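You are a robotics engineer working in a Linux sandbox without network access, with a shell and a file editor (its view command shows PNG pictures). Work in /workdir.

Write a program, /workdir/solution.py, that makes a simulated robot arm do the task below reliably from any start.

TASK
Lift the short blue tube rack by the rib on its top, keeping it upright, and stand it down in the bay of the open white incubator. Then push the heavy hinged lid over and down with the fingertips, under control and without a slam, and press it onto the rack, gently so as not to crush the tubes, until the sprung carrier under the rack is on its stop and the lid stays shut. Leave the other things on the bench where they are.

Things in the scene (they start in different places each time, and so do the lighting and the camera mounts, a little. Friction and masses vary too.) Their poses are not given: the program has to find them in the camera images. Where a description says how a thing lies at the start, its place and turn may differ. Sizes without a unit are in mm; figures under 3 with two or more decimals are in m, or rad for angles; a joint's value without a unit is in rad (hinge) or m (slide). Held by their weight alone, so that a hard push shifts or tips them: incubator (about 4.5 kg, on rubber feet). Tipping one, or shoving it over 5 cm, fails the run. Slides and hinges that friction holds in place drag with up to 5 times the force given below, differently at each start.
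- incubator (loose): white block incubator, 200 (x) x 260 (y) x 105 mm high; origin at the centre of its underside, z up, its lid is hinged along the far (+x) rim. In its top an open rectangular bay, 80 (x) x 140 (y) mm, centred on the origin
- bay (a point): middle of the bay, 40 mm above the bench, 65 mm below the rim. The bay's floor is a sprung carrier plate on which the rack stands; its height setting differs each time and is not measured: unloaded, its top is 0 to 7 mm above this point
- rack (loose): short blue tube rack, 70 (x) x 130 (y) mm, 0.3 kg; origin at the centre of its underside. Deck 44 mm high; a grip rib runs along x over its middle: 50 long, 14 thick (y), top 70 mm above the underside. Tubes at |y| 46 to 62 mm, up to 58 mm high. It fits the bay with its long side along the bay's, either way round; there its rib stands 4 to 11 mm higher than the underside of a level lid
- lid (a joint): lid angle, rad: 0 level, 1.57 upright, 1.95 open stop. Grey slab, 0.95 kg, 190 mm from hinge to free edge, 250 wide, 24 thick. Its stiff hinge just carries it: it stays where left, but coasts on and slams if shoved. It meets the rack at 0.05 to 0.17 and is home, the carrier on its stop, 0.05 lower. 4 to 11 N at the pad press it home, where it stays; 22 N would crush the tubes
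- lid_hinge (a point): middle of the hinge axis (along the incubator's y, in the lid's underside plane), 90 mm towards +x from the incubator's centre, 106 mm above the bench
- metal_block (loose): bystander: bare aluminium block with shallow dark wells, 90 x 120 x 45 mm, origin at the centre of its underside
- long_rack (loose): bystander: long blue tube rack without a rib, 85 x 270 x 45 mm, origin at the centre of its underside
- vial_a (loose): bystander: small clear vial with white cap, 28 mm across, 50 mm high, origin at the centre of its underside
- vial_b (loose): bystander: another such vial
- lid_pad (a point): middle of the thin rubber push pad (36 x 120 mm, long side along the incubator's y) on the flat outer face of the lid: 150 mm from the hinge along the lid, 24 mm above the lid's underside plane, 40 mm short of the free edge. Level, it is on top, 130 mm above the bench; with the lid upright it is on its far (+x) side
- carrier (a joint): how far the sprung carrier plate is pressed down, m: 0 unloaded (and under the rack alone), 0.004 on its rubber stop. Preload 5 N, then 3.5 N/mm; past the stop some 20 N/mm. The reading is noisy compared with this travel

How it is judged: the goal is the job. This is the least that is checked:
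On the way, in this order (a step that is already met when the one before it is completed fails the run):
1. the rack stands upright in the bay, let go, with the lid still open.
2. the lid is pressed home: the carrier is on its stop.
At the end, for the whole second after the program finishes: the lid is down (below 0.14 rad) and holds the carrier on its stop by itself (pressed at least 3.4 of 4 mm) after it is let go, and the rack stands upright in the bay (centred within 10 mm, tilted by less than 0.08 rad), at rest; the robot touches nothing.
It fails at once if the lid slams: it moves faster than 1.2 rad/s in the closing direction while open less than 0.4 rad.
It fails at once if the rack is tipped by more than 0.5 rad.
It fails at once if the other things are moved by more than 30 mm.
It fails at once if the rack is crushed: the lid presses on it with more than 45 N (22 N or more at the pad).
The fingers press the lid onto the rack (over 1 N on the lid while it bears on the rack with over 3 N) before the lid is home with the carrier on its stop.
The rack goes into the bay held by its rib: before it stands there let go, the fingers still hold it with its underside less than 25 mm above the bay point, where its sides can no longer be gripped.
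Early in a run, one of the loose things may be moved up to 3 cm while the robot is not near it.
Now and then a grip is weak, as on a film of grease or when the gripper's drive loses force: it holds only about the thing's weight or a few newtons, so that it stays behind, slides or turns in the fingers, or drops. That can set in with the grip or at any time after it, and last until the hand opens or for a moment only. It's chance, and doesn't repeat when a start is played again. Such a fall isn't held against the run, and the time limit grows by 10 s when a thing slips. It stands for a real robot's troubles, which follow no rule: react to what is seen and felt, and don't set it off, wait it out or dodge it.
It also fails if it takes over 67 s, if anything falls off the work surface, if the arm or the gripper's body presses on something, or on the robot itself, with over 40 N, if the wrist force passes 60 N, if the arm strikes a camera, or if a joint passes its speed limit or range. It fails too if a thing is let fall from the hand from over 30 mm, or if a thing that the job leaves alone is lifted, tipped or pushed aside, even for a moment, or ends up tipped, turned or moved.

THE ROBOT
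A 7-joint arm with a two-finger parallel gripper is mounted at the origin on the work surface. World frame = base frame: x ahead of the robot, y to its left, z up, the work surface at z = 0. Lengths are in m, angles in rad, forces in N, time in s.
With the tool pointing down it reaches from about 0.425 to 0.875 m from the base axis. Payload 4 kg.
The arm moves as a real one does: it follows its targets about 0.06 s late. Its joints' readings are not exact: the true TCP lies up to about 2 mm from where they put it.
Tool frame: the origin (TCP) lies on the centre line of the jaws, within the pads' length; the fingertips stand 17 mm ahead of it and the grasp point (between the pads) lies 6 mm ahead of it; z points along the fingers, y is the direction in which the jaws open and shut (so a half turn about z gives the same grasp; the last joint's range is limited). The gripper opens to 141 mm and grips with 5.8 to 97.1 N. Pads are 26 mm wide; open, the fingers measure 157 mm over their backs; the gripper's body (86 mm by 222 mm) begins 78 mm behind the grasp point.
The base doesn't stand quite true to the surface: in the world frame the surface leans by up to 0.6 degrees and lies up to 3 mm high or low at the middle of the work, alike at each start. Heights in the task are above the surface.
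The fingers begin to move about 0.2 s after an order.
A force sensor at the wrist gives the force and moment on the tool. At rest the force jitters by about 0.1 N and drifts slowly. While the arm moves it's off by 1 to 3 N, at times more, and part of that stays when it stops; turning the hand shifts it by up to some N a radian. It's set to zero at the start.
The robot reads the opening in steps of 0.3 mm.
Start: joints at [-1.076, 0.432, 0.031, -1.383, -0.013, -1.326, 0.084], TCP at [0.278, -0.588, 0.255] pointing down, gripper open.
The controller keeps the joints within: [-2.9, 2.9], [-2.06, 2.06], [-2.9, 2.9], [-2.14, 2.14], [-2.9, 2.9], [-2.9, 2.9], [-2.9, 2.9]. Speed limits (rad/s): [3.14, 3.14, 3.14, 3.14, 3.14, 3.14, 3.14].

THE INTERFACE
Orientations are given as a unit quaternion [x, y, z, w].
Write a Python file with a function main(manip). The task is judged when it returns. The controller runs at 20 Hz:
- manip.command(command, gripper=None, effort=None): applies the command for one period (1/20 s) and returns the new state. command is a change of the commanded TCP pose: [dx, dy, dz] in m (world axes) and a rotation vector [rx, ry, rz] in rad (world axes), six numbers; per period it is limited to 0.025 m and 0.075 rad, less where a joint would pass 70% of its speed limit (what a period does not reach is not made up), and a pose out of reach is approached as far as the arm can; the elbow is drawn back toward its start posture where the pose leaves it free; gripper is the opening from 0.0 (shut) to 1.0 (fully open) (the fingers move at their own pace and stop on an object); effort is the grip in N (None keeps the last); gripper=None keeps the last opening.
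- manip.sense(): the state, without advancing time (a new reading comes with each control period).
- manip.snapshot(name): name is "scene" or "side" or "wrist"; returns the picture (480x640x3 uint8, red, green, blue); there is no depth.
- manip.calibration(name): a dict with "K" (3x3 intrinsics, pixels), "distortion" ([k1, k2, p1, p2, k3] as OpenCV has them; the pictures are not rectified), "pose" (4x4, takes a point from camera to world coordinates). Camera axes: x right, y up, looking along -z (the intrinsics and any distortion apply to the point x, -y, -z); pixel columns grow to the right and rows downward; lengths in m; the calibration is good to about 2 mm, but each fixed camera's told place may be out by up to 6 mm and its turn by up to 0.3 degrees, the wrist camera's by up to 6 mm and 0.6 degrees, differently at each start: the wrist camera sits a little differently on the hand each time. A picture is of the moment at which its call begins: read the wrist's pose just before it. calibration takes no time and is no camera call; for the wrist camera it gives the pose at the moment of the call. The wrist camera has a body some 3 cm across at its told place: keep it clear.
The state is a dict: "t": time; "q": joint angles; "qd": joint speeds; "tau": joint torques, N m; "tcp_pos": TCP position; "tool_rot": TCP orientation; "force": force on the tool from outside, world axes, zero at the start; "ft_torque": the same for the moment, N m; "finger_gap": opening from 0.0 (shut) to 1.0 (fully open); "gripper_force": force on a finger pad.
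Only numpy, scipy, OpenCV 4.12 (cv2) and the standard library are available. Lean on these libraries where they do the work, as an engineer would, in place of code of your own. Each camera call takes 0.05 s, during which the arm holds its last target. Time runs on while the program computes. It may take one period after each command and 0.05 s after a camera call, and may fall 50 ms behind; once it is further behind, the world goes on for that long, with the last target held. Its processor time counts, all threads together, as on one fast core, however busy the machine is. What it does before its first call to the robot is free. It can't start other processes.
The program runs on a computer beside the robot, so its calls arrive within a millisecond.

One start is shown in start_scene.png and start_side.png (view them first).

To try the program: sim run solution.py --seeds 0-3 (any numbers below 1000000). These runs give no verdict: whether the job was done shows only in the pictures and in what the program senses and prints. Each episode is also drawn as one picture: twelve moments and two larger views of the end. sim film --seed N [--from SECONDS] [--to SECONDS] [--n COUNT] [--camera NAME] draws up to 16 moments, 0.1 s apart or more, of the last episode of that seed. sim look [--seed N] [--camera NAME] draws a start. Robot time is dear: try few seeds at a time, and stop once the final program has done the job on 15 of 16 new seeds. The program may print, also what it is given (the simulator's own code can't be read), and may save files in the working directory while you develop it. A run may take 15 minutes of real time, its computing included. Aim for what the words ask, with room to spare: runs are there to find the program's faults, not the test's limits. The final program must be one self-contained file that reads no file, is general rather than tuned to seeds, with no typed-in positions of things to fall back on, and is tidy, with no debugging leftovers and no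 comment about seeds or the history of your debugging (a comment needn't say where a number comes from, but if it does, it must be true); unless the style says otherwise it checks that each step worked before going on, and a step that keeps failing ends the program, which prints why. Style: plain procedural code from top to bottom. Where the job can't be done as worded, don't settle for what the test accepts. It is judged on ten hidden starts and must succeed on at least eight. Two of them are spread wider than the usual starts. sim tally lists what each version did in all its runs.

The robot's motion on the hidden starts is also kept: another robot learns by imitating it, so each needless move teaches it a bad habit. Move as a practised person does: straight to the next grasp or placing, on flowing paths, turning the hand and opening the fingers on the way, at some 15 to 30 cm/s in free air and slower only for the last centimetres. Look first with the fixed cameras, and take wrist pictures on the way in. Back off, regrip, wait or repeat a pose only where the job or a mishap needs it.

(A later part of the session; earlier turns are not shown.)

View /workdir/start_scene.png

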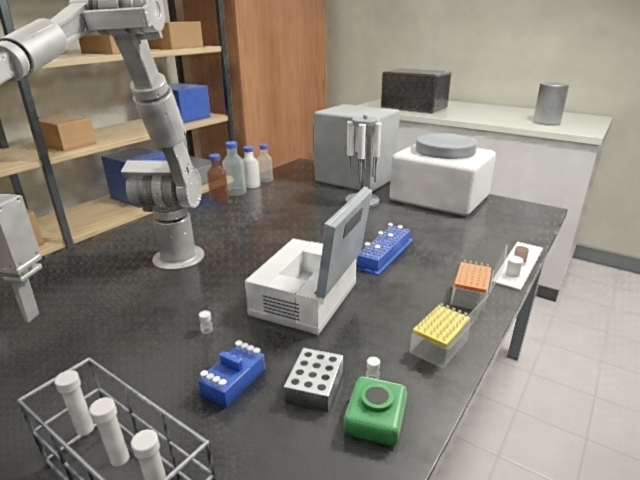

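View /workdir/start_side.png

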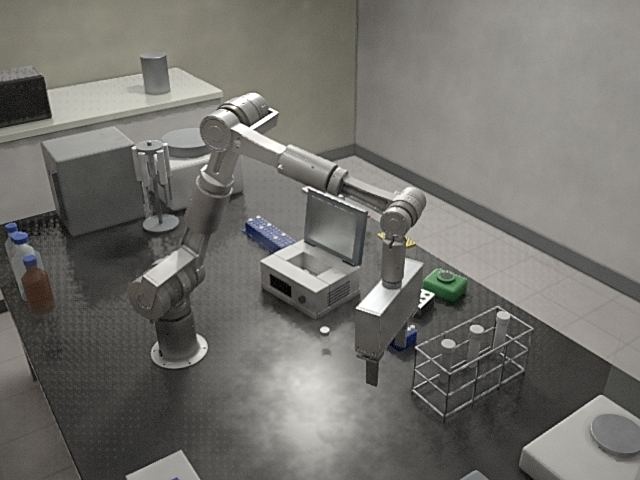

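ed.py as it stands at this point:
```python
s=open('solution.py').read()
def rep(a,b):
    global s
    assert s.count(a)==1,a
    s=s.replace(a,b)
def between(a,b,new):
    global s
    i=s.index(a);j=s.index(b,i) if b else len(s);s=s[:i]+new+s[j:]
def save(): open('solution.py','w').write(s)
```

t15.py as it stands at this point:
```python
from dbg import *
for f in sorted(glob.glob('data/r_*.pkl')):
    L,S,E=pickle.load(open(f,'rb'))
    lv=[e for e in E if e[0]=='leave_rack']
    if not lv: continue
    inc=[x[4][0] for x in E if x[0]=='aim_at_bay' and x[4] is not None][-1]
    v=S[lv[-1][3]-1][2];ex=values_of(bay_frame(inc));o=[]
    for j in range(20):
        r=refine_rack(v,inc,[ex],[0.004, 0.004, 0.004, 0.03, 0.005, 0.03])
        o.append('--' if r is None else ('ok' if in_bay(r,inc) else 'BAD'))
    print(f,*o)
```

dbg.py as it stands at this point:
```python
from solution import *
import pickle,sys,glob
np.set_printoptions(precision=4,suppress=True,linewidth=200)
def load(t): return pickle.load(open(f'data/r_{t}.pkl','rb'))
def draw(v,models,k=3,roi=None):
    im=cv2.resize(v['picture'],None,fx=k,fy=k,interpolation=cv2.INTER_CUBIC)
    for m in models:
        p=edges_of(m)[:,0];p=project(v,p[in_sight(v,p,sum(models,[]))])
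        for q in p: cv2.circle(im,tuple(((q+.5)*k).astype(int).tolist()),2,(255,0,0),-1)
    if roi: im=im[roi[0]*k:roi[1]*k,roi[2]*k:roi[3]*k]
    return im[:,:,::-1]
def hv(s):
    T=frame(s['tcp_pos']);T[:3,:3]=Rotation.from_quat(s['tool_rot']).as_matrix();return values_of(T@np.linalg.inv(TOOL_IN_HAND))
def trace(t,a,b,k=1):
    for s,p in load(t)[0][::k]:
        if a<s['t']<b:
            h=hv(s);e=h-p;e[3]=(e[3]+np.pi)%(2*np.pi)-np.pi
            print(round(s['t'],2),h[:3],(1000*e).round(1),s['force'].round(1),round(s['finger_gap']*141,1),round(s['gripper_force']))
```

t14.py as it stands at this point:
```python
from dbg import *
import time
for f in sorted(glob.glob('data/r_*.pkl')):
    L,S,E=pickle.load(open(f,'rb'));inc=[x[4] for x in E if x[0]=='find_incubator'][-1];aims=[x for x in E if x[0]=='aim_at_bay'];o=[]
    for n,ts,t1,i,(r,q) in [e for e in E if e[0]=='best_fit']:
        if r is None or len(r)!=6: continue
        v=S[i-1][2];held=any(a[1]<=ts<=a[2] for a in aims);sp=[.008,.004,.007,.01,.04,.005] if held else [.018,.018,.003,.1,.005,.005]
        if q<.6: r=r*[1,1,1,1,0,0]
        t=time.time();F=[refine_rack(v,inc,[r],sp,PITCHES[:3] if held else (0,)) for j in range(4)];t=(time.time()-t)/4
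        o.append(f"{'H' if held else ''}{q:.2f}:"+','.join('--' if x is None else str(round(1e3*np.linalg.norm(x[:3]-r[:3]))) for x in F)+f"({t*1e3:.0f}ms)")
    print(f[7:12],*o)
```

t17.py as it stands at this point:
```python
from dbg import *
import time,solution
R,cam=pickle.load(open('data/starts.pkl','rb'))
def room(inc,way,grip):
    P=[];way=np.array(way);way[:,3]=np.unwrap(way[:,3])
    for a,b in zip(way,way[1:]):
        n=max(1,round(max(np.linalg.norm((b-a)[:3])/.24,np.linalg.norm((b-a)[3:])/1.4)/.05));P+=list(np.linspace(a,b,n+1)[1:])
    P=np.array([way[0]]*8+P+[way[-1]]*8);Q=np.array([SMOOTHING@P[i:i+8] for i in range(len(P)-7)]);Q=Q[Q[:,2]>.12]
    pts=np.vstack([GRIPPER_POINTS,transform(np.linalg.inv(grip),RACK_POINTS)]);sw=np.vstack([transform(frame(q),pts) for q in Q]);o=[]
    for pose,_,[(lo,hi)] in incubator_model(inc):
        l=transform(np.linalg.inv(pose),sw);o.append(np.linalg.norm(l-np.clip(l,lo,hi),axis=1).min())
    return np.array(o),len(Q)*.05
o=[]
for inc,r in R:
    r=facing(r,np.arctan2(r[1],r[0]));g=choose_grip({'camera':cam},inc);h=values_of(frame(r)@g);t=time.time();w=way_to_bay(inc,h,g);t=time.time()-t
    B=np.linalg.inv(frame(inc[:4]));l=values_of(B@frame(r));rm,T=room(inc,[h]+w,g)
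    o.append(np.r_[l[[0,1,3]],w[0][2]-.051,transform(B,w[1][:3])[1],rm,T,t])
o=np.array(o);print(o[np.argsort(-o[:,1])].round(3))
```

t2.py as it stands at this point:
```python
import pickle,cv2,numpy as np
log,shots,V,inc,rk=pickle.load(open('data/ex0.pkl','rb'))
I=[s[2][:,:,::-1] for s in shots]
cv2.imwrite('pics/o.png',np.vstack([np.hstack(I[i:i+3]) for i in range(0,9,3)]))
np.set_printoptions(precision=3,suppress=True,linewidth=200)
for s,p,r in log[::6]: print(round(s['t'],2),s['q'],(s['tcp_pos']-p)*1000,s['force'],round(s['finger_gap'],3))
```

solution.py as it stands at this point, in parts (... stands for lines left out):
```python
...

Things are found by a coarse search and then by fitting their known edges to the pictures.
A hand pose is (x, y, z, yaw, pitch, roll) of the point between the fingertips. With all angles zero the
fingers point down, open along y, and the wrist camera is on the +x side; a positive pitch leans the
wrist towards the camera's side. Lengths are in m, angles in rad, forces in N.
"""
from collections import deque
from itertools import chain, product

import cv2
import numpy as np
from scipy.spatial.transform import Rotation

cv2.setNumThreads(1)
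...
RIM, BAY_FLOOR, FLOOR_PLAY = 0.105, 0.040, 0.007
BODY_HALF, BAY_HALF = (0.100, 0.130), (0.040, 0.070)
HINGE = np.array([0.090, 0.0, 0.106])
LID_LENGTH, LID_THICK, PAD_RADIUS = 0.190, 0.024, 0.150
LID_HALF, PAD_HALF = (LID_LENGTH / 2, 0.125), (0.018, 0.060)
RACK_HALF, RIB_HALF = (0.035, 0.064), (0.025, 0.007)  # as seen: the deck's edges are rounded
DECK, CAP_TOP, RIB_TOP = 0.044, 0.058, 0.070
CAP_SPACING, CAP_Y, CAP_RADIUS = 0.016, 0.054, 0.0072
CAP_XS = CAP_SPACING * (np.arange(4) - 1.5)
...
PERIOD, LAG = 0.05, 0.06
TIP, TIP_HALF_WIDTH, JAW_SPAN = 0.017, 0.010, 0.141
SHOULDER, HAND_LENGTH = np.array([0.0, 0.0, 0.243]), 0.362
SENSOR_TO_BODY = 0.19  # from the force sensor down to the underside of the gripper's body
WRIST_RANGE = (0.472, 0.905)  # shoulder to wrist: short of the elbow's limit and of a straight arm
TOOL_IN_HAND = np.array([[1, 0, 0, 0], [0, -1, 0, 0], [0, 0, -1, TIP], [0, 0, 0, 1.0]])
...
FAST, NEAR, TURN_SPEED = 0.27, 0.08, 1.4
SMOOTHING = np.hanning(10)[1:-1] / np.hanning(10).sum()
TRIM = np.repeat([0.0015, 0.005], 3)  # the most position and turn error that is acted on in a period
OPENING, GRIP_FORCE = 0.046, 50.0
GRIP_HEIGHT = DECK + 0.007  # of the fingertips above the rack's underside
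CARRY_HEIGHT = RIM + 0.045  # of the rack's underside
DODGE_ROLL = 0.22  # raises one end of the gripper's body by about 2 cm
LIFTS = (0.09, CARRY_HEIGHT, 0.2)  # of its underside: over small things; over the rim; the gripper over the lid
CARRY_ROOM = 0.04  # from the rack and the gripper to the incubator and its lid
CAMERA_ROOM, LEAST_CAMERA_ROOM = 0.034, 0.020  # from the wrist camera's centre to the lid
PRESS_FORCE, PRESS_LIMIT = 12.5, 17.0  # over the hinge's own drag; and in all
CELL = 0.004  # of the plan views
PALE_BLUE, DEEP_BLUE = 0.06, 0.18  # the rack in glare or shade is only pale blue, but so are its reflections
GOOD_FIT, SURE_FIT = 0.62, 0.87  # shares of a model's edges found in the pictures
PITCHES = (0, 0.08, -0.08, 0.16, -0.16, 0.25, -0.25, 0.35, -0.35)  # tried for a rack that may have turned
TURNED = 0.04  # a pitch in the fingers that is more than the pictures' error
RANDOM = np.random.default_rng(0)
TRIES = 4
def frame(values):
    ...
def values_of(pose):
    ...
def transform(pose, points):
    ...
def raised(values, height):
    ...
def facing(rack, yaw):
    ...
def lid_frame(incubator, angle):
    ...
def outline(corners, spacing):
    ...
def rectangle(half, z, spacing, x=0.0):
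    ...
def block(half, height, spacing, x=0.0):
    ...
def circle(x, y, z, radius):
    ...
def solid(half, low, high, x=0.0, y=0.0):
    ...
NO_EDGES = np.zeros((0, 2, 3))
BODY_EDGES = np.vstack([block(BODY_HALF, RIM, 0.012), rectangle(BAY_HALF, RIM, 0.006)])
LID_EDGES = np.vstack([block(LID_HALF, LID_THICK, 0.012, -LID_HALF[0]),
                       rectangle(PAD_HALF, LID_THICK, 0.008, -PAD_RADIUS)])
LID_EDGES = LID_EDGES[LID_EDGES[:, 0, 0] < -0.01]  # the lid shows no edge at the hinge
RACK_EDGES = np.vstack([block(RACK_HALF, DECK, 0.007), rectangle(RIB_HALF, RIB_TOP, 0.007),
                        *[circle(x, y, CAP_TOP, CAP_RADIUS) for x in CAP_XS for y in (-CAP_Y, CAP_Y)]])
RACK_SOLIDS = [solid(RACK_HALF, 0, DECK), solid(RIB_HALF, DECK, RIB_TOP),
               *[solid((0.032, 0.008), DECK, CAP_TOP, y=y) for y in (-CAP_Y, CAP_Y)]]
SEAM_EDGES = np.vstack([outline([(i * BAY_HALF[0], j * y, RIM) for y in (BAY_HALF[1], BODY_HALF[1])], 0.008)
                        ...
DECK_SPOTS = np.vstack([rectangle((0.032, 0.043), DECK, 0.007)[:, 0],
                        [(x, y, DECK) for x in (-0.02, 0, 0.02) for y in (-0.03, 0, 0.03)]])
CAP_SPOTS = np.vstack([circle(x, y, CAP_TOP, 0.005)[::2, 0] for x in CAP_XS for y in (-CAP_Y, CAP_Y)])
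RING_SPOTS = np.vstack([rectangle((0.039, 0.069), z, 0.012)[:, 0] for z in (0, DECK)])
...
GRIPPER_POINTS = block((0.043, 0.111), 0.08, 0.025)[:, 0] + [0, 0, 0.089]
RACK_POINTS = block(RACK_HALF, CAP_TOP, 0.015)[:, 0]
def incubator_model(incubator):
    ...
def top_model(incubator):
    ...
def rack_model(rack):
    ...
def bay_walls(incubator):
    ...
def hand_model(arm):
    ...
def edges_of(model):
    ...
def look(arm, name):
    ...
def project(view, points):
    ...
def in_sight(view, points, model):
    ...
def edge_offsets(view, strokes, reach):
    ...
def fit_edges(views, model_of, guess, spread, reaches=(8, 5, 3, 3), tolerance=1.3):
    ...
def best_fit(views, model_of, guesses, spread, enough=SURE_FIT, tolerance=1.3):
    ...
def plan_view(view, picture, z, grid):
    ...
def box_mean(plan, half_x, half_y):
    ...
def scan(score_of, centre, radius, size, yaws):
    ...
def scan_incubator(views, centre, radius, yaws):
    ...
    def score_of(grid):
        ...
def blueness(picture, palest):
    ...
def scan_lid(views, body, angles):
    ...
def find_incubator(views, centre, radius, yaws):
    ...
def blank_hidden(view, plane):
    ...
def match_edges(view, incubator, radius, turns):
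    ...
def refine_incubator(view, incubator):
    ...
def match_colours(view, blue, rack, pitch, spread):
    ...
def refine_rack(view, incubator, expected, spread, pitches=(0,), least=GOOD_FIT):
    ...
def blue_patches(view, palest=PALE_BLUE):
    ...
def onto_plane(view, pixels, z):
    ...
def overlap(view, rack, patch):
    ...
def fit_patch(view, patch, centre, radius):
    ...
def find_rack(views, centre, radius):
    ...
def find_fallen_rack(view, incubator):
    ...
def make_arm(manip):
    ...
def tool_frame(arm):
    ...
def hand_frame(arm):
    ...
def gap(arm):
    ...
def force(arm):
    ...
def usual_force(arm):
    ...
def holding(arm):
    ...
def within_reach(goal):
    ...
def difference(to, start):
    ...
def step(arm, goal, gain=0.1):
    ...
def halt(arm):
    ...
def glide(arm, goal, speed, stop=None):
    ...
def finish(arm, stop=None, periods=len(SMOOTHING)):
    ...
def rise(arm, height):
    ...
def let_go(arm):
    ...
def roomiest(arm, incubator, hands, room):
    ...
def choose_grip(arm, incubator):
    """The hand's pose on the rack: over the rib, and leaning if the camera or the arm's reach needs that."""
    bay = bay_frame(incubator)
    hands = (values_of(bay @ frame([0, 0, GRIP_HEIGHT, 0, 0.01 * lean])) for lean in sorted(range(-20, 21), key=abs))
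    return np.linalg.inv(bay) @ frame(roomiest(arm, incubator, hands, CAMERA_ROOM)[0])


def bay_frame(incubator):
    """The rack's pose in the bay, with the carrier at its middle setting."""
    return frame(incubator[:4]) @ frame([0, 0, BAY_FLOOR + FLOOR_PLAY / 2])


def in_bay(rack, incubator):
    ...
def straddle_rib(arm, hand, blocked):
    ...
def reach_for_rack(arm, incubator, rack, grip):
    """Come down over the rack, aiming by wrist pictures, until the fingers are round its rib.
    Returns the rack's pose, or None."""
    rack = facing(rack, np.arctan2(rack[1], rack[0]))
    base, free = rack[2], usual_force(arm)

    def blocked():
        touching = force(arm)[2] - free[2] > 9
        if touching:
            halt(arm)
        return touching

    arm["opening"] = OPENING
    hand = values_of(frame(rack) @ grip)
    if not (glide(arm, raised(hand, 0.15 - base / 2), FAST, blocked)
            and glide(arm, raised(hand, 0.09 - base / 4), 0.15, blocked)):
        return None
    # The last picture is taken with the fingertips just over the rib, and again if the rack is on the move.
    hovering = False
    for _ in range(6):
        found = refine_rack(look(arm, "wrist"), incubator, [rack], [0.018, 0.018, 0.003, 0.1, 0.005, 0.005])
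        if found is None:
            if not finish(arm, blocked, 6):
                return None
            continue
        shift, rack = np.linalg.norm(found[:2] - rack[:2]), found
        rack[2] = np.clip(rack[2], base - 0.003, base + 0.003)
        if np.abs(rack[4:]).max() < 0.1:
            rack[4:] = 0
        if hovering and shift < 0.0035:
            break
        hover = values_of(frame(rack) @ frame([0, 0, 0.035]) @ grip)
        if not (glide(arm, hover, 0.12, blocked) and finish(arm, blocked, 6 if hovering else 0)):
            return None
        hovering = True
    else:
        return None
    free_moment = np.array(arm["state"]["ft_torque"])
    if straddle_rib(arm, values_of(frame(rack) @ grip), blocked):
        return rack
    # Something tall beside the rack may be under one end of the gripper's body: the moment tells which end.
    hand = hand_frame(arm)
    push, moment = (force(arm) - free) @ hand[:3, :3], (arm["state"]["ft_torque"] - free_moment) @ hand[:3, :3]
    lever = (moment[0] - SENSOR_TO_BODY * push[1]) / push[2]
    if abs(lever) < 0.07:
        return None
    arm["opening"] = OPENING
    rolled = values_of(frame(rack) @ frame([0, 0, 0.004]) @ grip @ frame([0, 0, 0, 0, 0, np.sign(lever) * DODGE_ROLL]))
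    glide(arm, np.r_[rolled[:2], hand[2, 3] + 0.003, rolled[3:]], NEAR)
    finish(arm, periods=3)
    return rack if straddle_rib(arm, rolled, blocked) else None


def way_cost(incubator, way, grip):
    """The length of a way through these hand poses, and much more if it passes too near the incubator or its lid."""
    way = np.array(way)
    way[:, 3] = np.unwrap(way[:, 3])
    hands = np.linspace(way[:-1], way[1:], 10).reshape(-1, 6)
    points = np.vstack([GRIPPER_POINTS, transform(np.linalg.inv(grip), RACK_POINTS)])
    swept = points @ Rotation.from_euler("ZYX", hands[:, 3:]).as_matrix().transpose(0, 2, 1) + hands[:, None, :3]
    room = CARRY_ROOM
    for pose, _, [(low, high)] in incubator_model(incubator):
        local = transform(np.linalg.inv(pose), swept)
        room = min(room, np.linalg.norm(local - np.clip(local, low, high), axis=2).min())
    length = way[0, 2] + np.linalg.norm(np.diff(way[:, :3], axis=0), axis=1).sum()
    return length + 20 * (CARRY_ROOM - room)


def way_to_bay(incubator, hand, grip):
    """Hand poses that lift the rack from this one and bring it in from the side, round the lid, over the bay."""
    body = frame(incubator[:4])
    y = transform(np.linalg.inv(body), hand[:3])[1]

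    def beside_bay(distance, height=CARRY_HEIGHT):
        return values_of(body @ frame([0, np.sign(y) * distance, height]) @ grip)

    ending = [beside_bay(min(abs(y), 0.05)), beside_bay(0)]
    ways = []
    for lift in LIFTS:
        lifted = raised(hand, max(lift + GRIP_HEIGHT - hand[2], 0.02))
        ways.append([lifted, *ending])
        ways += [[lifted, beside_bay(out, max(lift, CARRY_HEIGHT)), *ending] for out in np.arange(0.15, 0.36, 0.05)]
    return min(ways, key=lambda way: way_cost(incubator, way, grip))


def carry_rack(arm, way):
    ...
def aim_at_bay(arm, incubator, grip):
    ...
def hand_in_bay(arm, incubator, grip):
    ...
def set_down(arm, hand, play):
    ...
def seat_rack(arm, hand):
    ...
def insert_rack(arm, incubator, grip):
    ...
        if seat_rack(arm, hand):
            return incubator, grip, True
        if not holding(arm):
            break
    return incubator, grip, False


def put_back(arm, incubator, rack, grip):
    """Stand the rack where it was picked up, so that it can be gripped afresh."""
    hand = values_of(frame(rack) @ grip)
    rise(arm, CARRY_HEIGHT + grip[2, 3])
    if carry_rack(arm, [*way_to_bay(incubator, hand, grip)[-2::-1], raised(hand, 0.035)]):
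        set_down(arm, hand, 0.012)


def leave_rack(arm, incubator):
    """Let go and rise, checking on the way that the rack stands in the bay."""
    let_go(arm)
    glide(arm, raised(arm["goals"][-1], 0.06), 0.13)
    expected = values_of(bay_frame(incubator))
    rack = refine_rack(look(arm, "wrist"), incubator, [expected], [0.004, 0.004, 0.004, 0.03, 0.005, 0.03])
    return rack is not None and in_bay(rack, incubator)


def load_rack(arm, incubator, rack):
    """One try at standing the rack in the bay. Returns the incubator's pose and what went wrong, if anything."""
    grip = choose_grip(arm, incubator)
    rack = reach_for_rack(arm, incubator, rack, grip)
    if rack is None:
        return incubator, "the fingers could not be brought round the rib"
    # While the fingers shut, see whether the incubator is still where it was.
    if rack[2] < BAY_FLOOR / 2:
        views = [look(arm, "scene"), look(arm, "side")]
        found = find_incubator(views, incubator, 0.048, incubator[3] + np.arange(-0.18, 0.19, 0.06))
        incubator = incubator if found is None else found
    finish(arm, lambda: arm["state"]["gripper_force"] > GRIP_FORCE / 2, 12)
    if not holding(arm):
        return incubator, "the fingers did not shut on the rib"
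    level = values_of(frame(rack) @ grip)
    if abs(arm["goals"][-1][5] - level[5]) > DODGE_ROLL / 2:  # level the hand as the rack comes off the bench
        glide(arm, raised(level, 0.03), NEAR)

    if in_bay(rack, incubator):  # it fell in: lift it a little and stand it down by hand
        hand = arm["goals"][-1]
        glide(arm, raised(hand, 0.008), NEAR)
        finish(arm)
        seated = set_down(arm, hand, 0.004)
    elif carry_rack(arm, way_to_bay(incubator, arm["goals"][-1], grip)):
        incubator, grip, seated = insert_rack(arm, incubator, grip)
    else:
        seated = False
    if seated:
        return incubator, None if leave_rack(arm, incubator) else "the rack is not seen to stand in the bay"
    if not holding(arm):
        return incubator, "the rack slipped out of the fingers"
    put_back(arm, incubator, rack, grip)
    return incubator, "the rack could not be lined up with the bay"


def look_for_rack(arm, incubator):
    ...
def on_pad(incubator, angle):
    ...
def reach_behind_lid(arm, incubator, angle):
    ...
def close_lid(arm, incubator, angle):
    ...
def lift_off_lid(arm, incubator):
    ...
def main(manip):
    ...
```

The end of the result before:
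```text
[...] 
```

```bash
cd /workdir && python3 - <<'E'
from ed import *
between('def way_cost(','def way_to_bay','''def way_cost(incubator, way, grip):
    """The length of a way through these hand poses, and much more if it passes too near the incubator or its lid."""
    way = np.array(way)
    way[:, 3] = np.unwrap(way[:, 3])
    points = np.vstack([GRIPPER_POINTS, transform(np.linalg.inv(grip), RACK_POINTS)])
    room = room_for(incubator, points, np.linspace(way[:-1], way[1:], 10).reshape(-1, 6))
    length = way[0, 2] + np.linalg.norm(np.diff(way[:, :3], axis=0), axis=1).sum()
    return length + 20 * max(CARRY_ROOM - room, 0)


''')
rep('''def bay_frame(incubator):''','''def room_for(incubator, points, hands):
    """The least distance from the incubator or its lid to these points on the hand, over these poses of it."""
    swept = points @ Rotation.from_euler("ZYX", hands[:, 3:]).as_matrix().transpose(0, 2, 1) + hands[:, None, :3]
    room = np.inf
    for pose, _, [(low, high)] in incubator_model(incubator):
        local = transform(np.linalg.inv(pose), swept)
        room = min(room, np.linalg.norm(local - np.clip(local, low, high), axis=2).min())
    return room


def rolled(grip, roll):
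    """The grip with the hand rolled sideways, and raised so that neither open finger gets nearer to the deck."""
    return frame([0, 0, OPENING / 2 * abs(roll)]) @ grip @ frame([0, 0, 0, 0, 0, roll])


def clear_of_lid(incubator, rack, grip):
    """The grip, rolled away from the lid if the rack stands so near it that the gripper's body needs that."""
    def room(option):
        return min(room_for(incubator, GRIPPER_POINTS, values_of(frame(rack) @ option)[None]), LEAST_GRIPPER_ROOM)

    return max((rolled(grip, share * DODGE_ROLL) for share in (0, 0.5, -0.5, 1, -1)), key=room)


def bay_frame(incubator):''')
rep('''CARRY_ROOM = 0.04  # from the rack and the gripper to the incubator and its lid''','''CARRY_ROOM, LEAST_GRIPPER_ROOM = 0.04, 0.01  # to the incubator and its lid: on the way; when picking up''')
rep('''    rack = facing(rack, np.arctan2(rack[1], rack[0]))
    base, free''','''    base, free''')
between('''    rolled = values_of(frame(rack) @ frame([0, 0, 0.004])''','def way_cost','''    dodge = values_of(frame(rack) @ rolled(grip, np.sign(lever) * DODGE_ROLL))
    glide(arm, np.r_[dodge[:2], hand[2, 3] + 0.003, dodge[3:]], NEAR)
    finish(arm, periods=3)
    return rack if straddle_rib(arm, dodge, blocked) else None


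''')
rep('''    grip = choose_grip(arm, incubator)
    rack = reach_for_rack(arm, incubator, rack, grip)
''','''    rack = facing(rack, np.arctan2(rack[1], rack[0]))
    grip = choose_grip(arm, incubator)
    pick = clear_of_lid(incubator, rack, grip)
    rack = reach_for_rack(arm, incubator, rack, pick)
''')
rep('''    level = values_of(frame(rack) @ grip)
    if abs(arm["goals"][-1][5] - level[5]) > DODGE_ROLL / 2:  # level the hand as the rack comes off the bench
        glide(arm, raised(level, 0.03), NEAR)
''','''    planned = values_of(frame(rack) @ pick)
    if abs(arm["goals"][-1][5] - planned[5]) > DODGE_ROLL / 2:  # undo a dodge as the rack comes off the bench
        glide(arm, raised(planned, 0.03), NEAR)
''')
rep('''    put_back(arm, incubator, rack, grip)
''','''    put_back(arm, incubator, rack, grip)
''')
rep('''    rack = refine_rack(look(arm, "wrist"), incubator, [expected], [0.004, 0.004, 0.004, 0.03, 0.005, 0.03])
''','''    spread = [0.004, 0.004, 0.004, 0.03, 0.005, 0.03]
    rack = refine_rack(look(arm, "wrist"), incubator, [expected], spread, pitches=(0, 0.03, -0.03))
''')
save()
E
sed -i "s/inc=\[x\[4\] for x in E if x\[0\]=='find_incubator'\]\[-1\]/inc=[x[4] for x in E if x[0]=='find_incubator' and x[4] is not None][-1]/" t14.py
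sed -i 's/0.005, 0.03\])/0.005, 0.03],(0,.03,-.03))/' t15.py
sed -i 's/h=values_of(frame(r)@g)/h=values_of(frame(r)@clear_of_lid(inc,r,g))/; s/rm,T,t\]/rm,T,h[5]]/' t17.py
export OMP_NUM_THREADS=1; python3 t17.py | head -12; python3 t15.py | grep -e '--' -e BAD; python3 t14.py | tail -8
cat solution.py hook.py > dev.py; sim run dev.py --seeds 43,206
```

```text
[[ 0.127 -0.198 -1.446  0.2   -0.3    0.036  0.028  3.1   -0.   ]
 [ 0.153 -0.208 -1.495  0.2   -0.3    0.045  0.028  3.1   -0.   ]
 [ 0.124 -0.219 -1.713  0.2   -0.25   0.045  0.043  3.05  -0.   ]
 [ 0.128 -0.221 -1.747  0.2   -0.25   0.045  0.045  3.1   -0.   ]
 [ 0.229 -0.229 -0.608  0.2   -0.25   0.045  0.038  2.8    0.   ]
 [-0.238 -0.235 -0.394  0.15  -0.05   0.045  0.058  2.     0.   ]
 [ 0.074 -0.241 -0.739  0.2   -0.2    0.037  0.015  2.2    0.11 ]
 [ 0.058 -0.263  0.93   0.09  -0.25   0.045  0.058  2.05   0.   ]
 [ 0.184 -0.263  1.015  0.09  -0.25   0.045  0.042  2.2    0.   ]
 [-0.056 -0.266 -0.034  0.15  -0.05   0.045  0.057  1.7    0.   ]
 [-0.071 -0.269  0.985  0.15  -0.05   0.045  0.063  1.7    0.   ]
 [-0.138 -0.282 -2.049  0.15  -0.05   0.045  0.061  2.2   -0.   ]
715d3 0.87:0,0,0,0(28ms) 0.76:1,0,0,0(58ms) H0.48:--,--,--,--(163ms) H0.48:--,--,--,--(173ms) H0.51:--,--,--,--(173ms) H0.51:--,--,--,--(173ms) 0.85:0,0,0,0(30ms) 0.79:1,1,1,1(30ms) 0.74:0,0,0,0(59ms) H0.84:0,0,0,0(84ms) H0.83:0,0,0,1(84ms) 0.87:0,1,0,0(32ms) 0.87:1,1,1,1(32ms) 0.85:1,0,0,0(31ms) H0.84:0,0,0,0(84ms) H0.85:0,0,0,0(73ms) 0.88:0,0,0,0(25ms) 0.86:1,0,1,1(30ms) 0.83:0,0,0,0(30ms) H0.85:0,0,1,0(82ms) H0.83:0,0,0,0(79ms) 0.85:0,0,0,0(29ms)
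83c83 0.84:1,1,1,1(33ms) 0.83:0,0,0,0(33ms) H0.87:0,0,0,3(29ms) 0.91:0,0,0,0(22ms)
8b354 0.85:2,2,2,2(29ms) 0.86:2,2,2,2(28ms) H0.90:0,0,0,0(19ms) 0.91:0,0,0,0(58ms)
9c828 0.81:1,1,0,0(35ms) 0.90:0,0,0,0(23ms) H0.83:0,0,0,0(91ms) 0.88:0,0,0,0(22ms)
d9009 0.93:1,1,1,0(19ms) 0.90:0,0,0,0(19ms) H0.85:0,1,0,0(78ms) 0.78:0,0,0,0(58ms)
db540 0.94:1,1,0,0(20ms) 0.88:0,0,0,0(19ms) 0.90:1,0,0,1(20ms) 0.93:2,2,2,2(19ms) 0.94:0,0,0,0(19ms) H0.90:0,0,0,0(25ms) 0.76:0,0,0,1(58ms)
e0eb1 0.85:2,2,1,2(31ms) 0.93:1,1,1,1(19ms) H0.80:0,0,0,0(163ms) 0.81:0,0,0,0(22ms)
f0b1d 0.91:0,0,0,0(21ms) 0.91:0,0,0,0(22ms) H0.88:0,0,0,0(48ms) 0.89:0,0,0,0(66ms)
seed 43: ran (17.33 s, 0.33 s of it while the program computed)
  peaks (forces smoothed over 0.04 s; joint_speed as a share of its limit): {'wrist_N': 15.7, 'joint_speed': 0.42}
  printed:
    tag 6aa2e
     0.10- 0.24 find_incubator [ 0.5066 -0.0977  0.0004  0.1322  1.744 ]
     0.24- 0.24 find_rack [ 0.6113 -0.3274  0.      2.5349  0.     -0.0001]
     0.24- 0.24 choose_grip 0.0
     2.24- 2.24 best_fit (array([ 0.618 , -0.3572,  0.0001, -0.6125,  0.0013,  0.0097]), np.float64(0.8518518518518519))
     2.79- 2.79 best_fit (array([ 0.6177, -0.3582,  0.0008, -0.6095,  0.0009, -0.0092]), np.float64(0.779874213836478))
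     2.79- 2.86 best_fit (array([ 0.618 , -0.3577,  0.001 , -0.6122,  0.002 ,  0.0052]), np.float64(0.7866666666666666))
     0.24- 3.76 reach_for_rack [ 0.618  -0.3577  0.001  -0.6122  0.      0.    ]
     3.86- 3.86 find_incubator [ 0.513  -0.0955 -0.0003  0.1304  1.7372]
     4.01- 6.26 carry_rack True
     6.56- 6.63 best_fit (array([ 0.5131, -0.1012,  0.1468,  0.1183,  0.0065, -0.0033]), np.float64(0.8253968253968254))
     6.63- 6.63 best_fit (array([ 0.5123, -0.1019,  0.001 ,  0.1403,  1.7372]), np.float64(0.8641975308641975))
     6.51- 6.63 aim_at_bay (array([ 0.5123, -0.1019,  0.001 ,  0.1403,  1.7372]), array([-0.0004,  0.0019,  0.0523,  0.0106, -0.0066,  0.002 ]))
     6.63- 6.63 hand_in_bay (array([ 0.5116, -0.1001,  0.0968,  0.1509, -0.0066,  0.002 ]), True)
     6.93- 8.38 set_down True
     9.18- 9.18 best_fit (array([ 0.5131, -0.1021,  0.0458,  0.1365, -0.003 ,  0.0202]), np.float64(0.8942307692307693))
     8.38- 9.18 leave_rack True
    10.83-15.13 close_lid None
    15.98-16.03 best_fit (array([ 0.5103, -0.1022,  0.0001,  0.1385, -0.0055]), np.float64(0.7901234567901234))
    15.13-16.03 lift_off_lid -0.0055490007285241665
    Done: the rack is in the bay and the lid stays down at -0.01 rad.
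seed 206: ran (19.32 s, 0.28 s of it while the program computed)
  peaks (forces smoothed over 0.04 s; joint_speed as a share of its limit): {'wrist_N': 14.43, 'joint_speed': 0.47}
  printed:
    tag 715d3
     0.10- 0.25 find_incubator [ 0.4447  0.0475 -0.0019 -0.0761  1.8211]
     0.25- 0.25 find_rack [ 0.6555 -0.1986  0.      2.4573 -0.0001 -0.    ]
     0.25- 0.25 choose_grip 0.0
     2.70- 2.70 best_fit (array([ 0.6442, -0.1831, -0.0028, -0.6659,  0.0032, -0.0021]), np.float64(0.8309859154929577))
     3.25- 3.25 best_fit (array([ 0.6443, -0.1827, -0.0022, -0.6661,  0.0028,  0.0006]), np.float64(0.8292682926829268))
     0.25- 4.15 reach_for_rack [ 0.6443 -0.1827 -0.0022 -0.6661  0.      0.    ]
     4.25- 4.25 find_incubator [ 0.4426  0.0369 -0.0002 -0.0803  1.8279]
     4.40- 8.10 carry_rack True
     8.40- 8.47 best_fit (array([ 0.4399,  0.0316,  0.1477, -0.0771,  0.0173, -0.0012]), np.float64(0.7936507936507936))
     8.47- 8.47 best_fit (array([ 0.4424,  0.0381, -0.0001, -0.0635,  1.8279]), np.float64(0.927710843373494))
     8.35- 8.47 aim_at_bay (array([ 0.4424,  0.0381, -0.0001, -0.0635,  1.8279]), array([-0.0005,  0.0012,  0.0499, -0.0042, -0.0141, -0.0012]))
     8.47- 8.47 hand_in_bay (array([ 0.442 ,  0.0394,  0.0933, -0.0676, -0.0141, -0.0012]), True)
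     8.88-10.47 set_down True
    11.28-11.28 best_fit (array([ 0.445 ,  0.0364,  0.0411, -0.0544, -0.0302, -0.0355]), np.float64(0.8775510204081632))
    10.47-11.28 leave_rack True
    12.97-17.12 close_lid None
    17.98-18.02 best_fit (array([ 0.44  ,  0.039 , -0.0038, -0.0635,  0.0009]), np.float64(0.7901234567901234))
    17.12-18.02 lift_off_lid 0.000914322054341693
    Done: the rack is in the bay and the lid stays down at 0.00 rad.
seed 43 drawn, picture: /workdir/pics/film_97_43.png
seed 206 drawn, picture: /workdir/pics/film_97_206.png
2 run
```

View /workdir/pics/film_97_206.png

```bash
cd /workdir && awk 'length>120' solution.py; python3 - <<'E'
import re,ast
s=open('solution.py').read();t=ast.parse(s)
names=[n.name for n in t.body if isinstance(n,ast.FunctionDef)]+[x.id for n in t.body if isinstance(n,ast.Assign) for tg in n.targets for x in ast.walk(tg) if isinstance(x,ast.Name)]
print([n for n in names if len(re.findall(r'\b'+n+r'\b',s))<2])
import builtins
used={x.id for x in ast.walk(t) if isinstance(x,ast.Name) and isinstance(x.ctx,ast.Load)}
st={x.id for x in ast.walk(t) if isinstance(x,ast.Name) and isinstance(x.ctx,ast.Store)}|{x.arg for x in ast.walk(t) if isinstance(x,ast.arg)}|{x.name for x in ast.walk(t) if isinstance(x,ast.FunctionDef)}
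print(used-st-set(dir(builtins)))
E
python3 - <<'E'
from dbg import *
for t in ['715d3','6aa2e']:
    L,S,E=load(t);c=[e for e in E if e[0]=='carry_rack'][0]
    F=np.array([s['force'] for s,p in L if c[1]<s['t']<c[2]]);print(np.abs(F).max(0))
E
```

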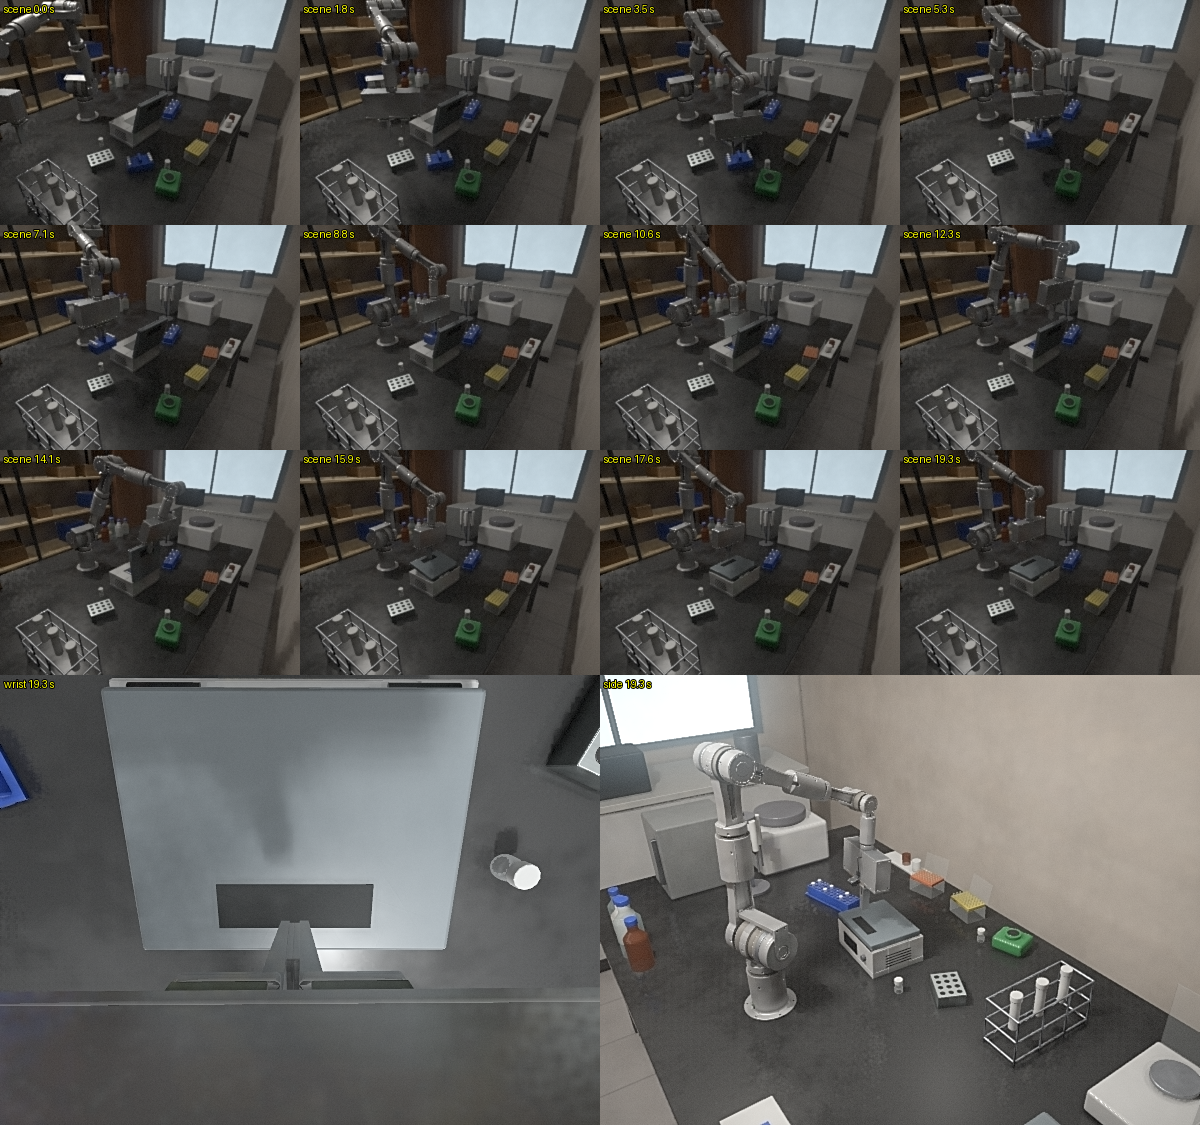

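```text
['main']
{'Rotation', 'deque', 'np', 'cv2', 'product'}
[3.8922 4.6476 7.0731]
[2.87   4.5568 5.1196]
```

```bash
cd /workdir && sed -i 's/from itertools import chain, product/from itertools import product/' solution.py && sim run solution.py --seeds 300-307
```

```text
seed 300: ran (16.85 s, 0.25 s of it while the program computed)
  peaks (forces smoothed over 0.04 s; joint_speed as a share of its limit): {'wrist_N': 14.91, 'joint_speed': 0.44}
  printed:
    Done: the rack is in the bay and the lid stays down at 0.07 rad.
seed 301: ran (17.17 s, 0.12 s of it while the program computed)
  peaks (forces smoothed over 0.04 s; joint_speed as a share of its limit): {'wrist_N': 15.08, 'joint_speed': 0.51}
  printed:
    Done: the rack is in the bay and the lid stays down at 0.06 rad.
seed 302: ran (17.36 s, 0.21 s of it while the program computed)
  peaks (forces smoothed over 0.04 s; joint_speed as a share of its limit): {'wrist_N': 14.37, 'joint_speed': 0.35}
  printed:
    Done: the rack is in the bay and the lid stays down at 0.01 rad.
seed 303: ran (17.44 s, 0.19 s of it while the program computed)
  peaks (forces smoothed over 0.04 s; joint_speed as a share of its limit): {'wrist_N': 13.93, 'joint_speed': 0.35}
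  printed:
    Done: the rack is in the bay and the lid stays down at 0.00 rad.
seed 304: ran (16.77 s, 0.28 s of it while the program computed)
  peaks (forces smoothed over 0.04 s; joint_speed as a share of its limit): {'wrist_N': 14.72, 'joint_speed': 0.47}
  printed:
    Done: the rack is in the bay and the lid stays down at 0.07 rad.
seed 305: ran (16.77 s, 0.17 s of it while the program computed)
  peaks (forces smoothed over 0.04 s; joint_speed as a share of its limit): {'wrist_N': 14.56, 'joint_speed': 0.42}
  printed:
    Done: the rack is in the bay and the lid stays down at 0.05 rad.
seed 306: ran (16.52 s, 0.12 s of it while the program computed)
  peaks (forces smoothed over 0.04 s; joint_speed as a share of its limit): {'wrist_N': 15.33, 'joint_speed': 0.37}
  printed:
    Done: the rack is in the bay and the lid stays down at 0.07 rad.
seed 307: ran (17.36 s, 0.16 s of it while the program computed)
  peaks (forces smoothed over 0.04 s; joint_speed as a share of its limit): {'wrist_N': 14.12, 'joint_speed': 0.46}
  printed:
    Done: the rack is in the bay and the lid stays down at -0.00 rad.
seed 300 drawn, picture: /workdir/pics/film_105_300.png
seed 301 drawn, picture: /workdir/pics/film_105_301.png
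seed 302 drawn, picture: /workdir/pics/film_105_302.png
seed 303 drawn, picture: /workdir/pics/film_105_303.png
seed 304 drawn, picture: /workdir/pics/film_105_304.png
seed 305 drawn, picture: /workdir/pics/film_105_305.png
seed 306 drawn, picture: /workdir/pics/film_105_306.png
seed 307 drawn, picture: /workdir/pics/film_105_307.png
8 run
```

```bash
cd /workdir && sim run solution.py --seeds 308-315
```

```text
seed 308: ran (17.81 s, 0.11 s of it while the program computed)
  peaks (forces smoothed over 0.04 s; joint_speed as a share of its limit): {'wrist_N': 15.39, 'joint_speed': 0.51}
  printed:
    Done: the rack is in the bay and the lid stays down at -0.01 rad.
seed 309: ran (20.79 s, 0.19 s of it while the program computed)
  peaks (forces smoothed over 0.04 s; joint_speed as a share of its limit): {'wrist_N': 13.75, 'joint_speed': 0.39}
  printed:
    Try 1: the rack slipped out of the fingers.
    Done: the rack is in the bay and the lid stays down at 0.06 rad.
seed 310: ran (17.55 s, 0.2 s of it while the program computed)
  peaks (forces smoothed over 0.04 s; joint_speed as a share of its limit): {'wrist_N': 15.07, 'joint_speed': 0.48}
  printed:
    Done: the rack is in the bay and the lid stays down at 0.01 rad.
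seed 311: ran (16.49 s, 0.19 s of it while the program computed)
  peaks (forces smoothed over 0.04 s; joint_speed as a share of its limit): {'wrist_N': 15.95, 'joint_speed': 0.4}
  printed:
    Done: the rack is in the bay and the lid stays down at 0.06 rad.
seed 312: ran (17.45 s, 0.15 s of it while the program computed)
  peaks (forces smoothed over 0.04 s; joint_speed as a share of its limit): {'wrist_N': 13.51, 'joint_speed': 0.44}
  printed:
    Done: the rack is in the bay and the lid stays down at 0.01 rad.
seed 313: ran (17.12 s, 0.12 s of it while the program computed)
  peaks (forces smoothed over 0.04 s; joint_speed as a share of its limit): {'wrist_N': 14.0, 'joint_speed': 0.46}
  printed:
    Done: the rack is in the bay and the lid stays down at 0.01 rad.
seed 314: ran (17.39 s, 0.14 s of it while the program computed)
  peaks (forces smoothed over 0.04 s; joint_speed as a share of its limit): {'wrist_N': 15.54, 'joint_speed': 0.43}
  printed:
    Done: the rack is in the bay and the lid stays down at 0.01 rad.
seed 315: ran (16.96 s, 0.16 s of it while the program computed)
  peaks (forces smoothed over 0.04 s; joint_speed as a share of its limit): {'wrist_N': 14.18, 'joint_speed': 0.38}
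  printed:
    Done: the rack is in the bay and the lid stays down at 0.06 rad.
seed 308 drawn, picture: /workdir/pics/film_113_308.png
seed 309 drawn, picture: /workdir/pics/film_113_309.png
seed 310 drawn, picture: /workdir/pics/film_113_310.png
seed 311 drawn, picture: /workdir/pics/film_113_311.png
seed 312 drawn, picture: /workdir/pics/film_113_312.png
seed 313 drawn, picture: /workdir/pics/film_113_313.png
seed 314 drawn, picture: /workdir/pics/film_113_314.png
seed 315 drawn, picture: /workdir/pics/film_113_315.png
8 run
```

```bash
cd /workdir && sim tally | tail -5; python3 - <<'E'
import cv2,glob,numpy as np
fs=sorted(glob.glob('pics/film_105_3*.png')+glob.glob('pics/film_113_3*.png'),key=lambda f:f[-7:])
o=[]
for f in fs:
    im=cv2.imread(f);e=cv2.resize(im[675:,600:],(480,363));cv2.putText(e,f[-7:-4],(5,40),0,1,(0,0,255),2);o.append(e)
cv2.imwrite('pics/o.png',np.vstack([np.hstack(o[i:i+4]) for i in range(0,16,4)]))
E
```

View /workdir/pics/o.png

View /workdir/pics/film_113_309.png

```text
version 13, solution.py: 8 runs, on seeds 200-207; peak wrist force 27 N, highest fall 0 mm, largest shift of a thing to be left alone 0 mm
version 14, dev.py: 2 runs, on seeds 202,206; peak wrist force 27 N, highest fall 0 mm, largest shift of a thing to be left alone 0 mm
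version 15, dev.py: 2 runs, on seeds 202,206; peak wrist force 19 N, highest fall 5 mm, largest shift of a thing to be left alone 0 mm
version 16, dev.py: 2 runs, on seeds 43,206; peak wrist force 16 N, highest fall 0 mm, largest shift of a thing to be left alone 0 mm
version 17, solution.py as it stands: 16 runs, on seeds 300-315; peak wrist force 16 N, highest fall 0 mm, largest shift of a thing to be left alone 0 mm
```

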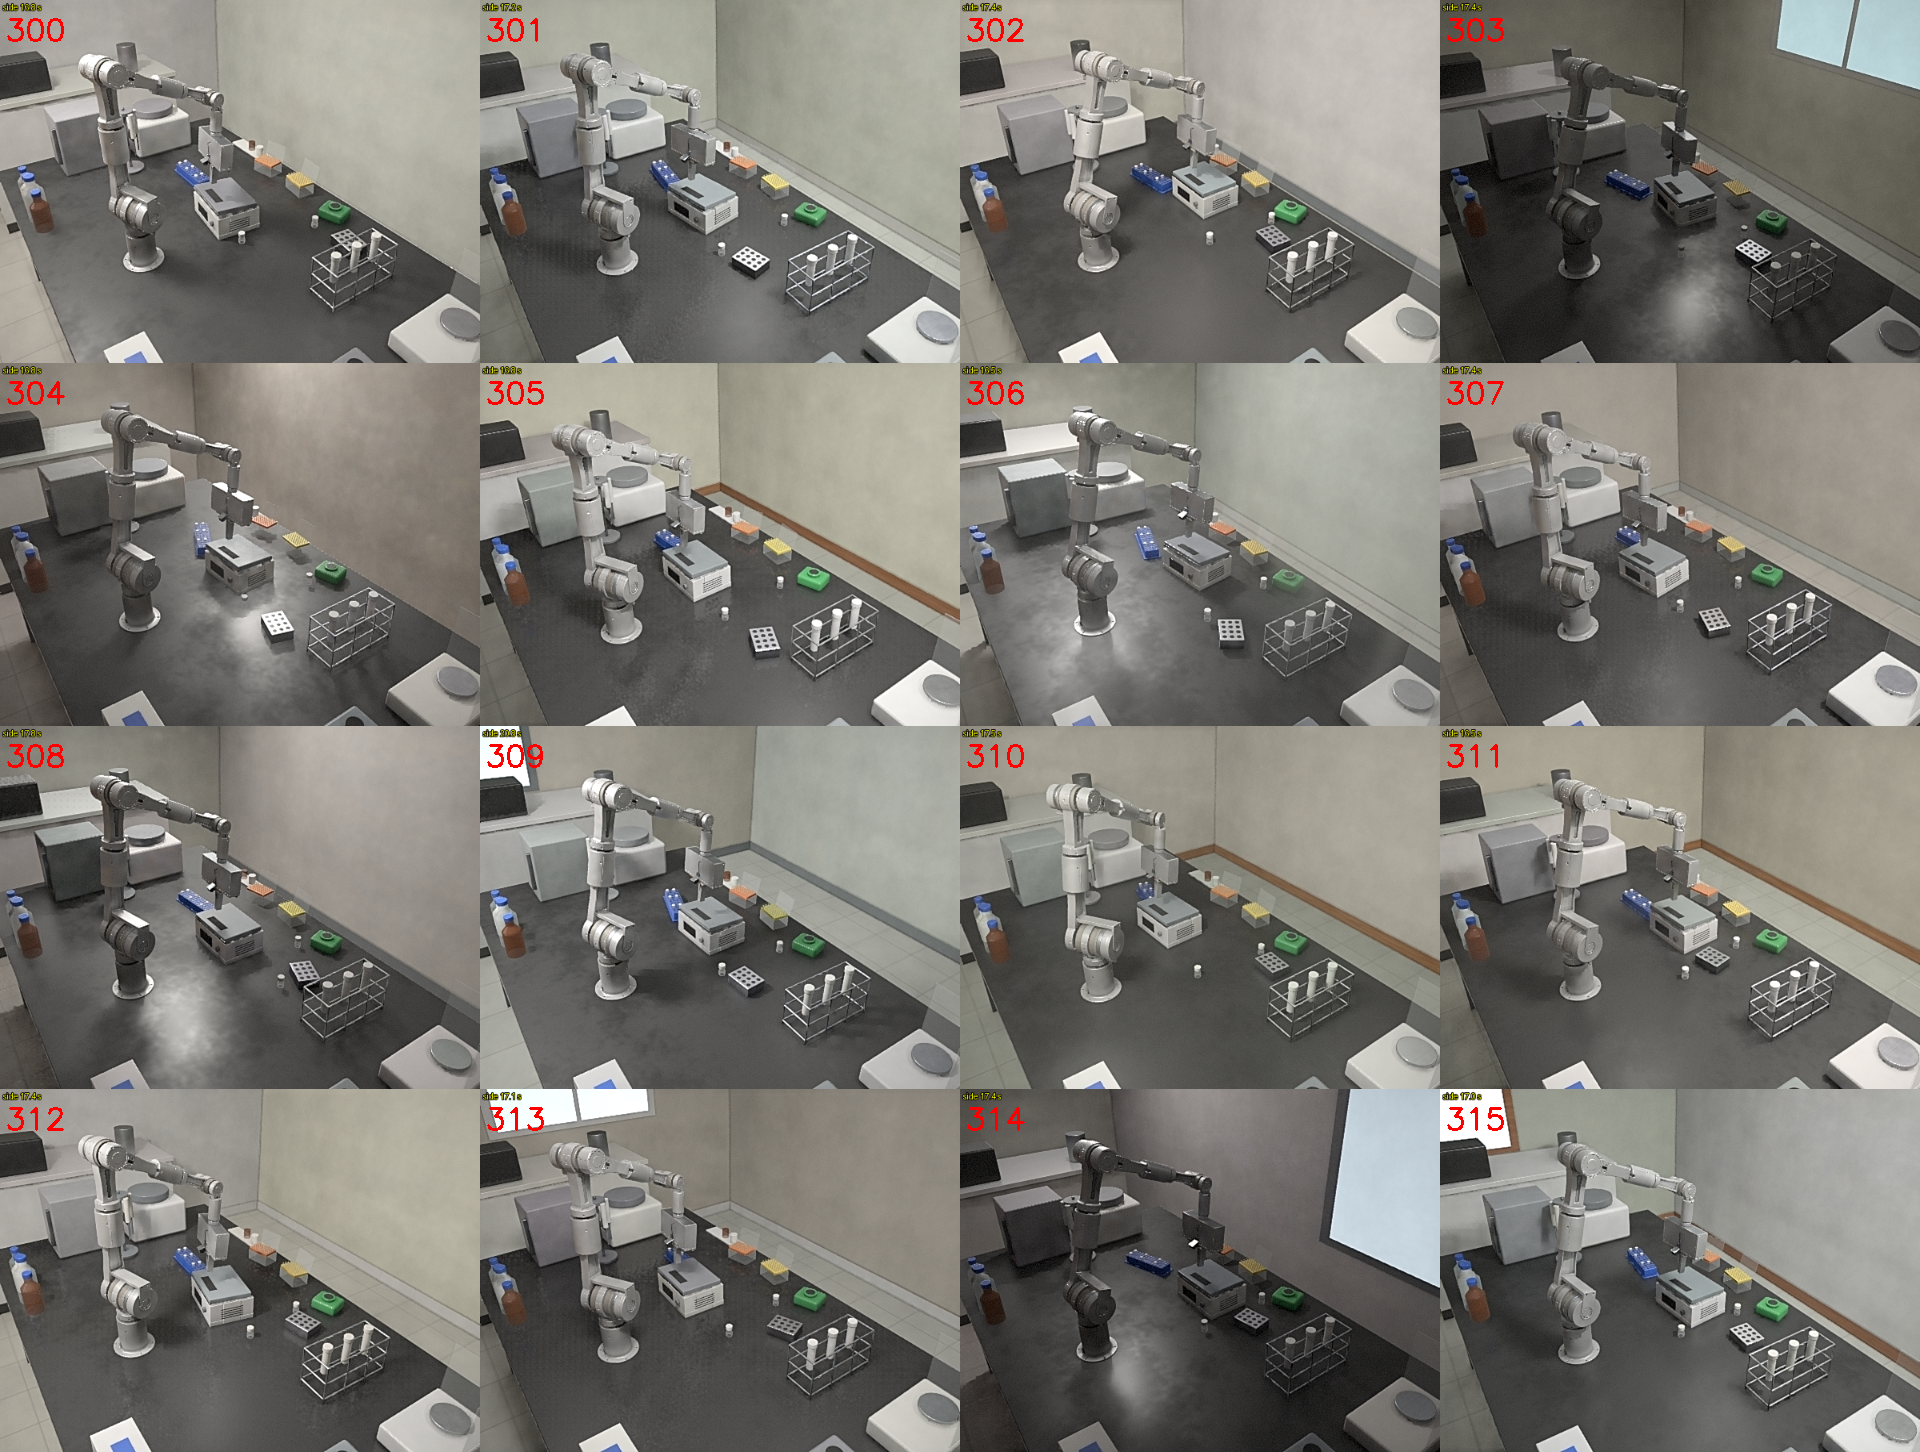

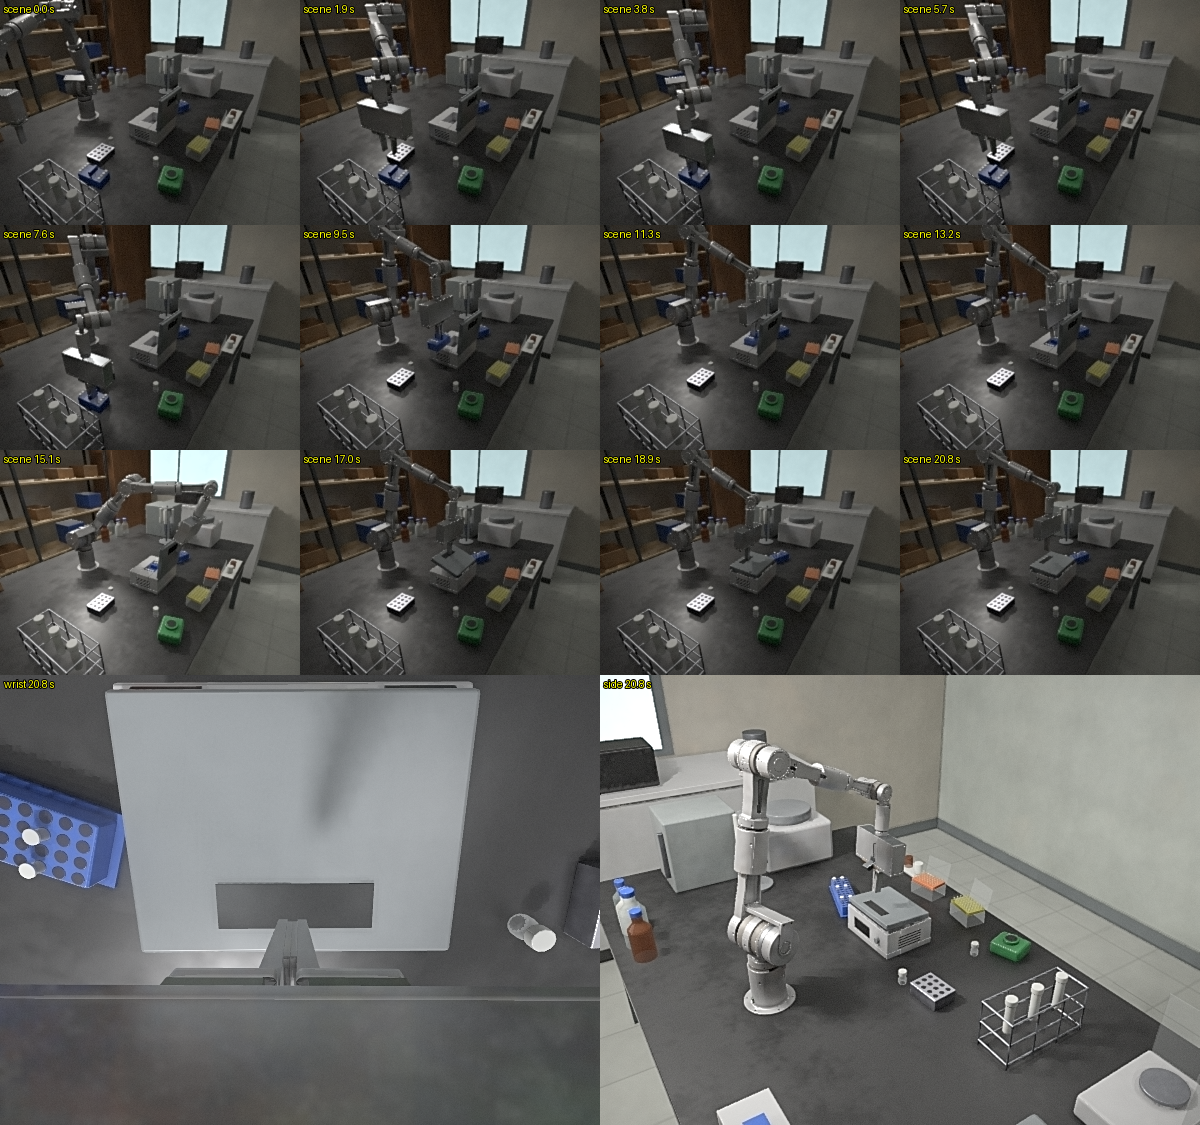

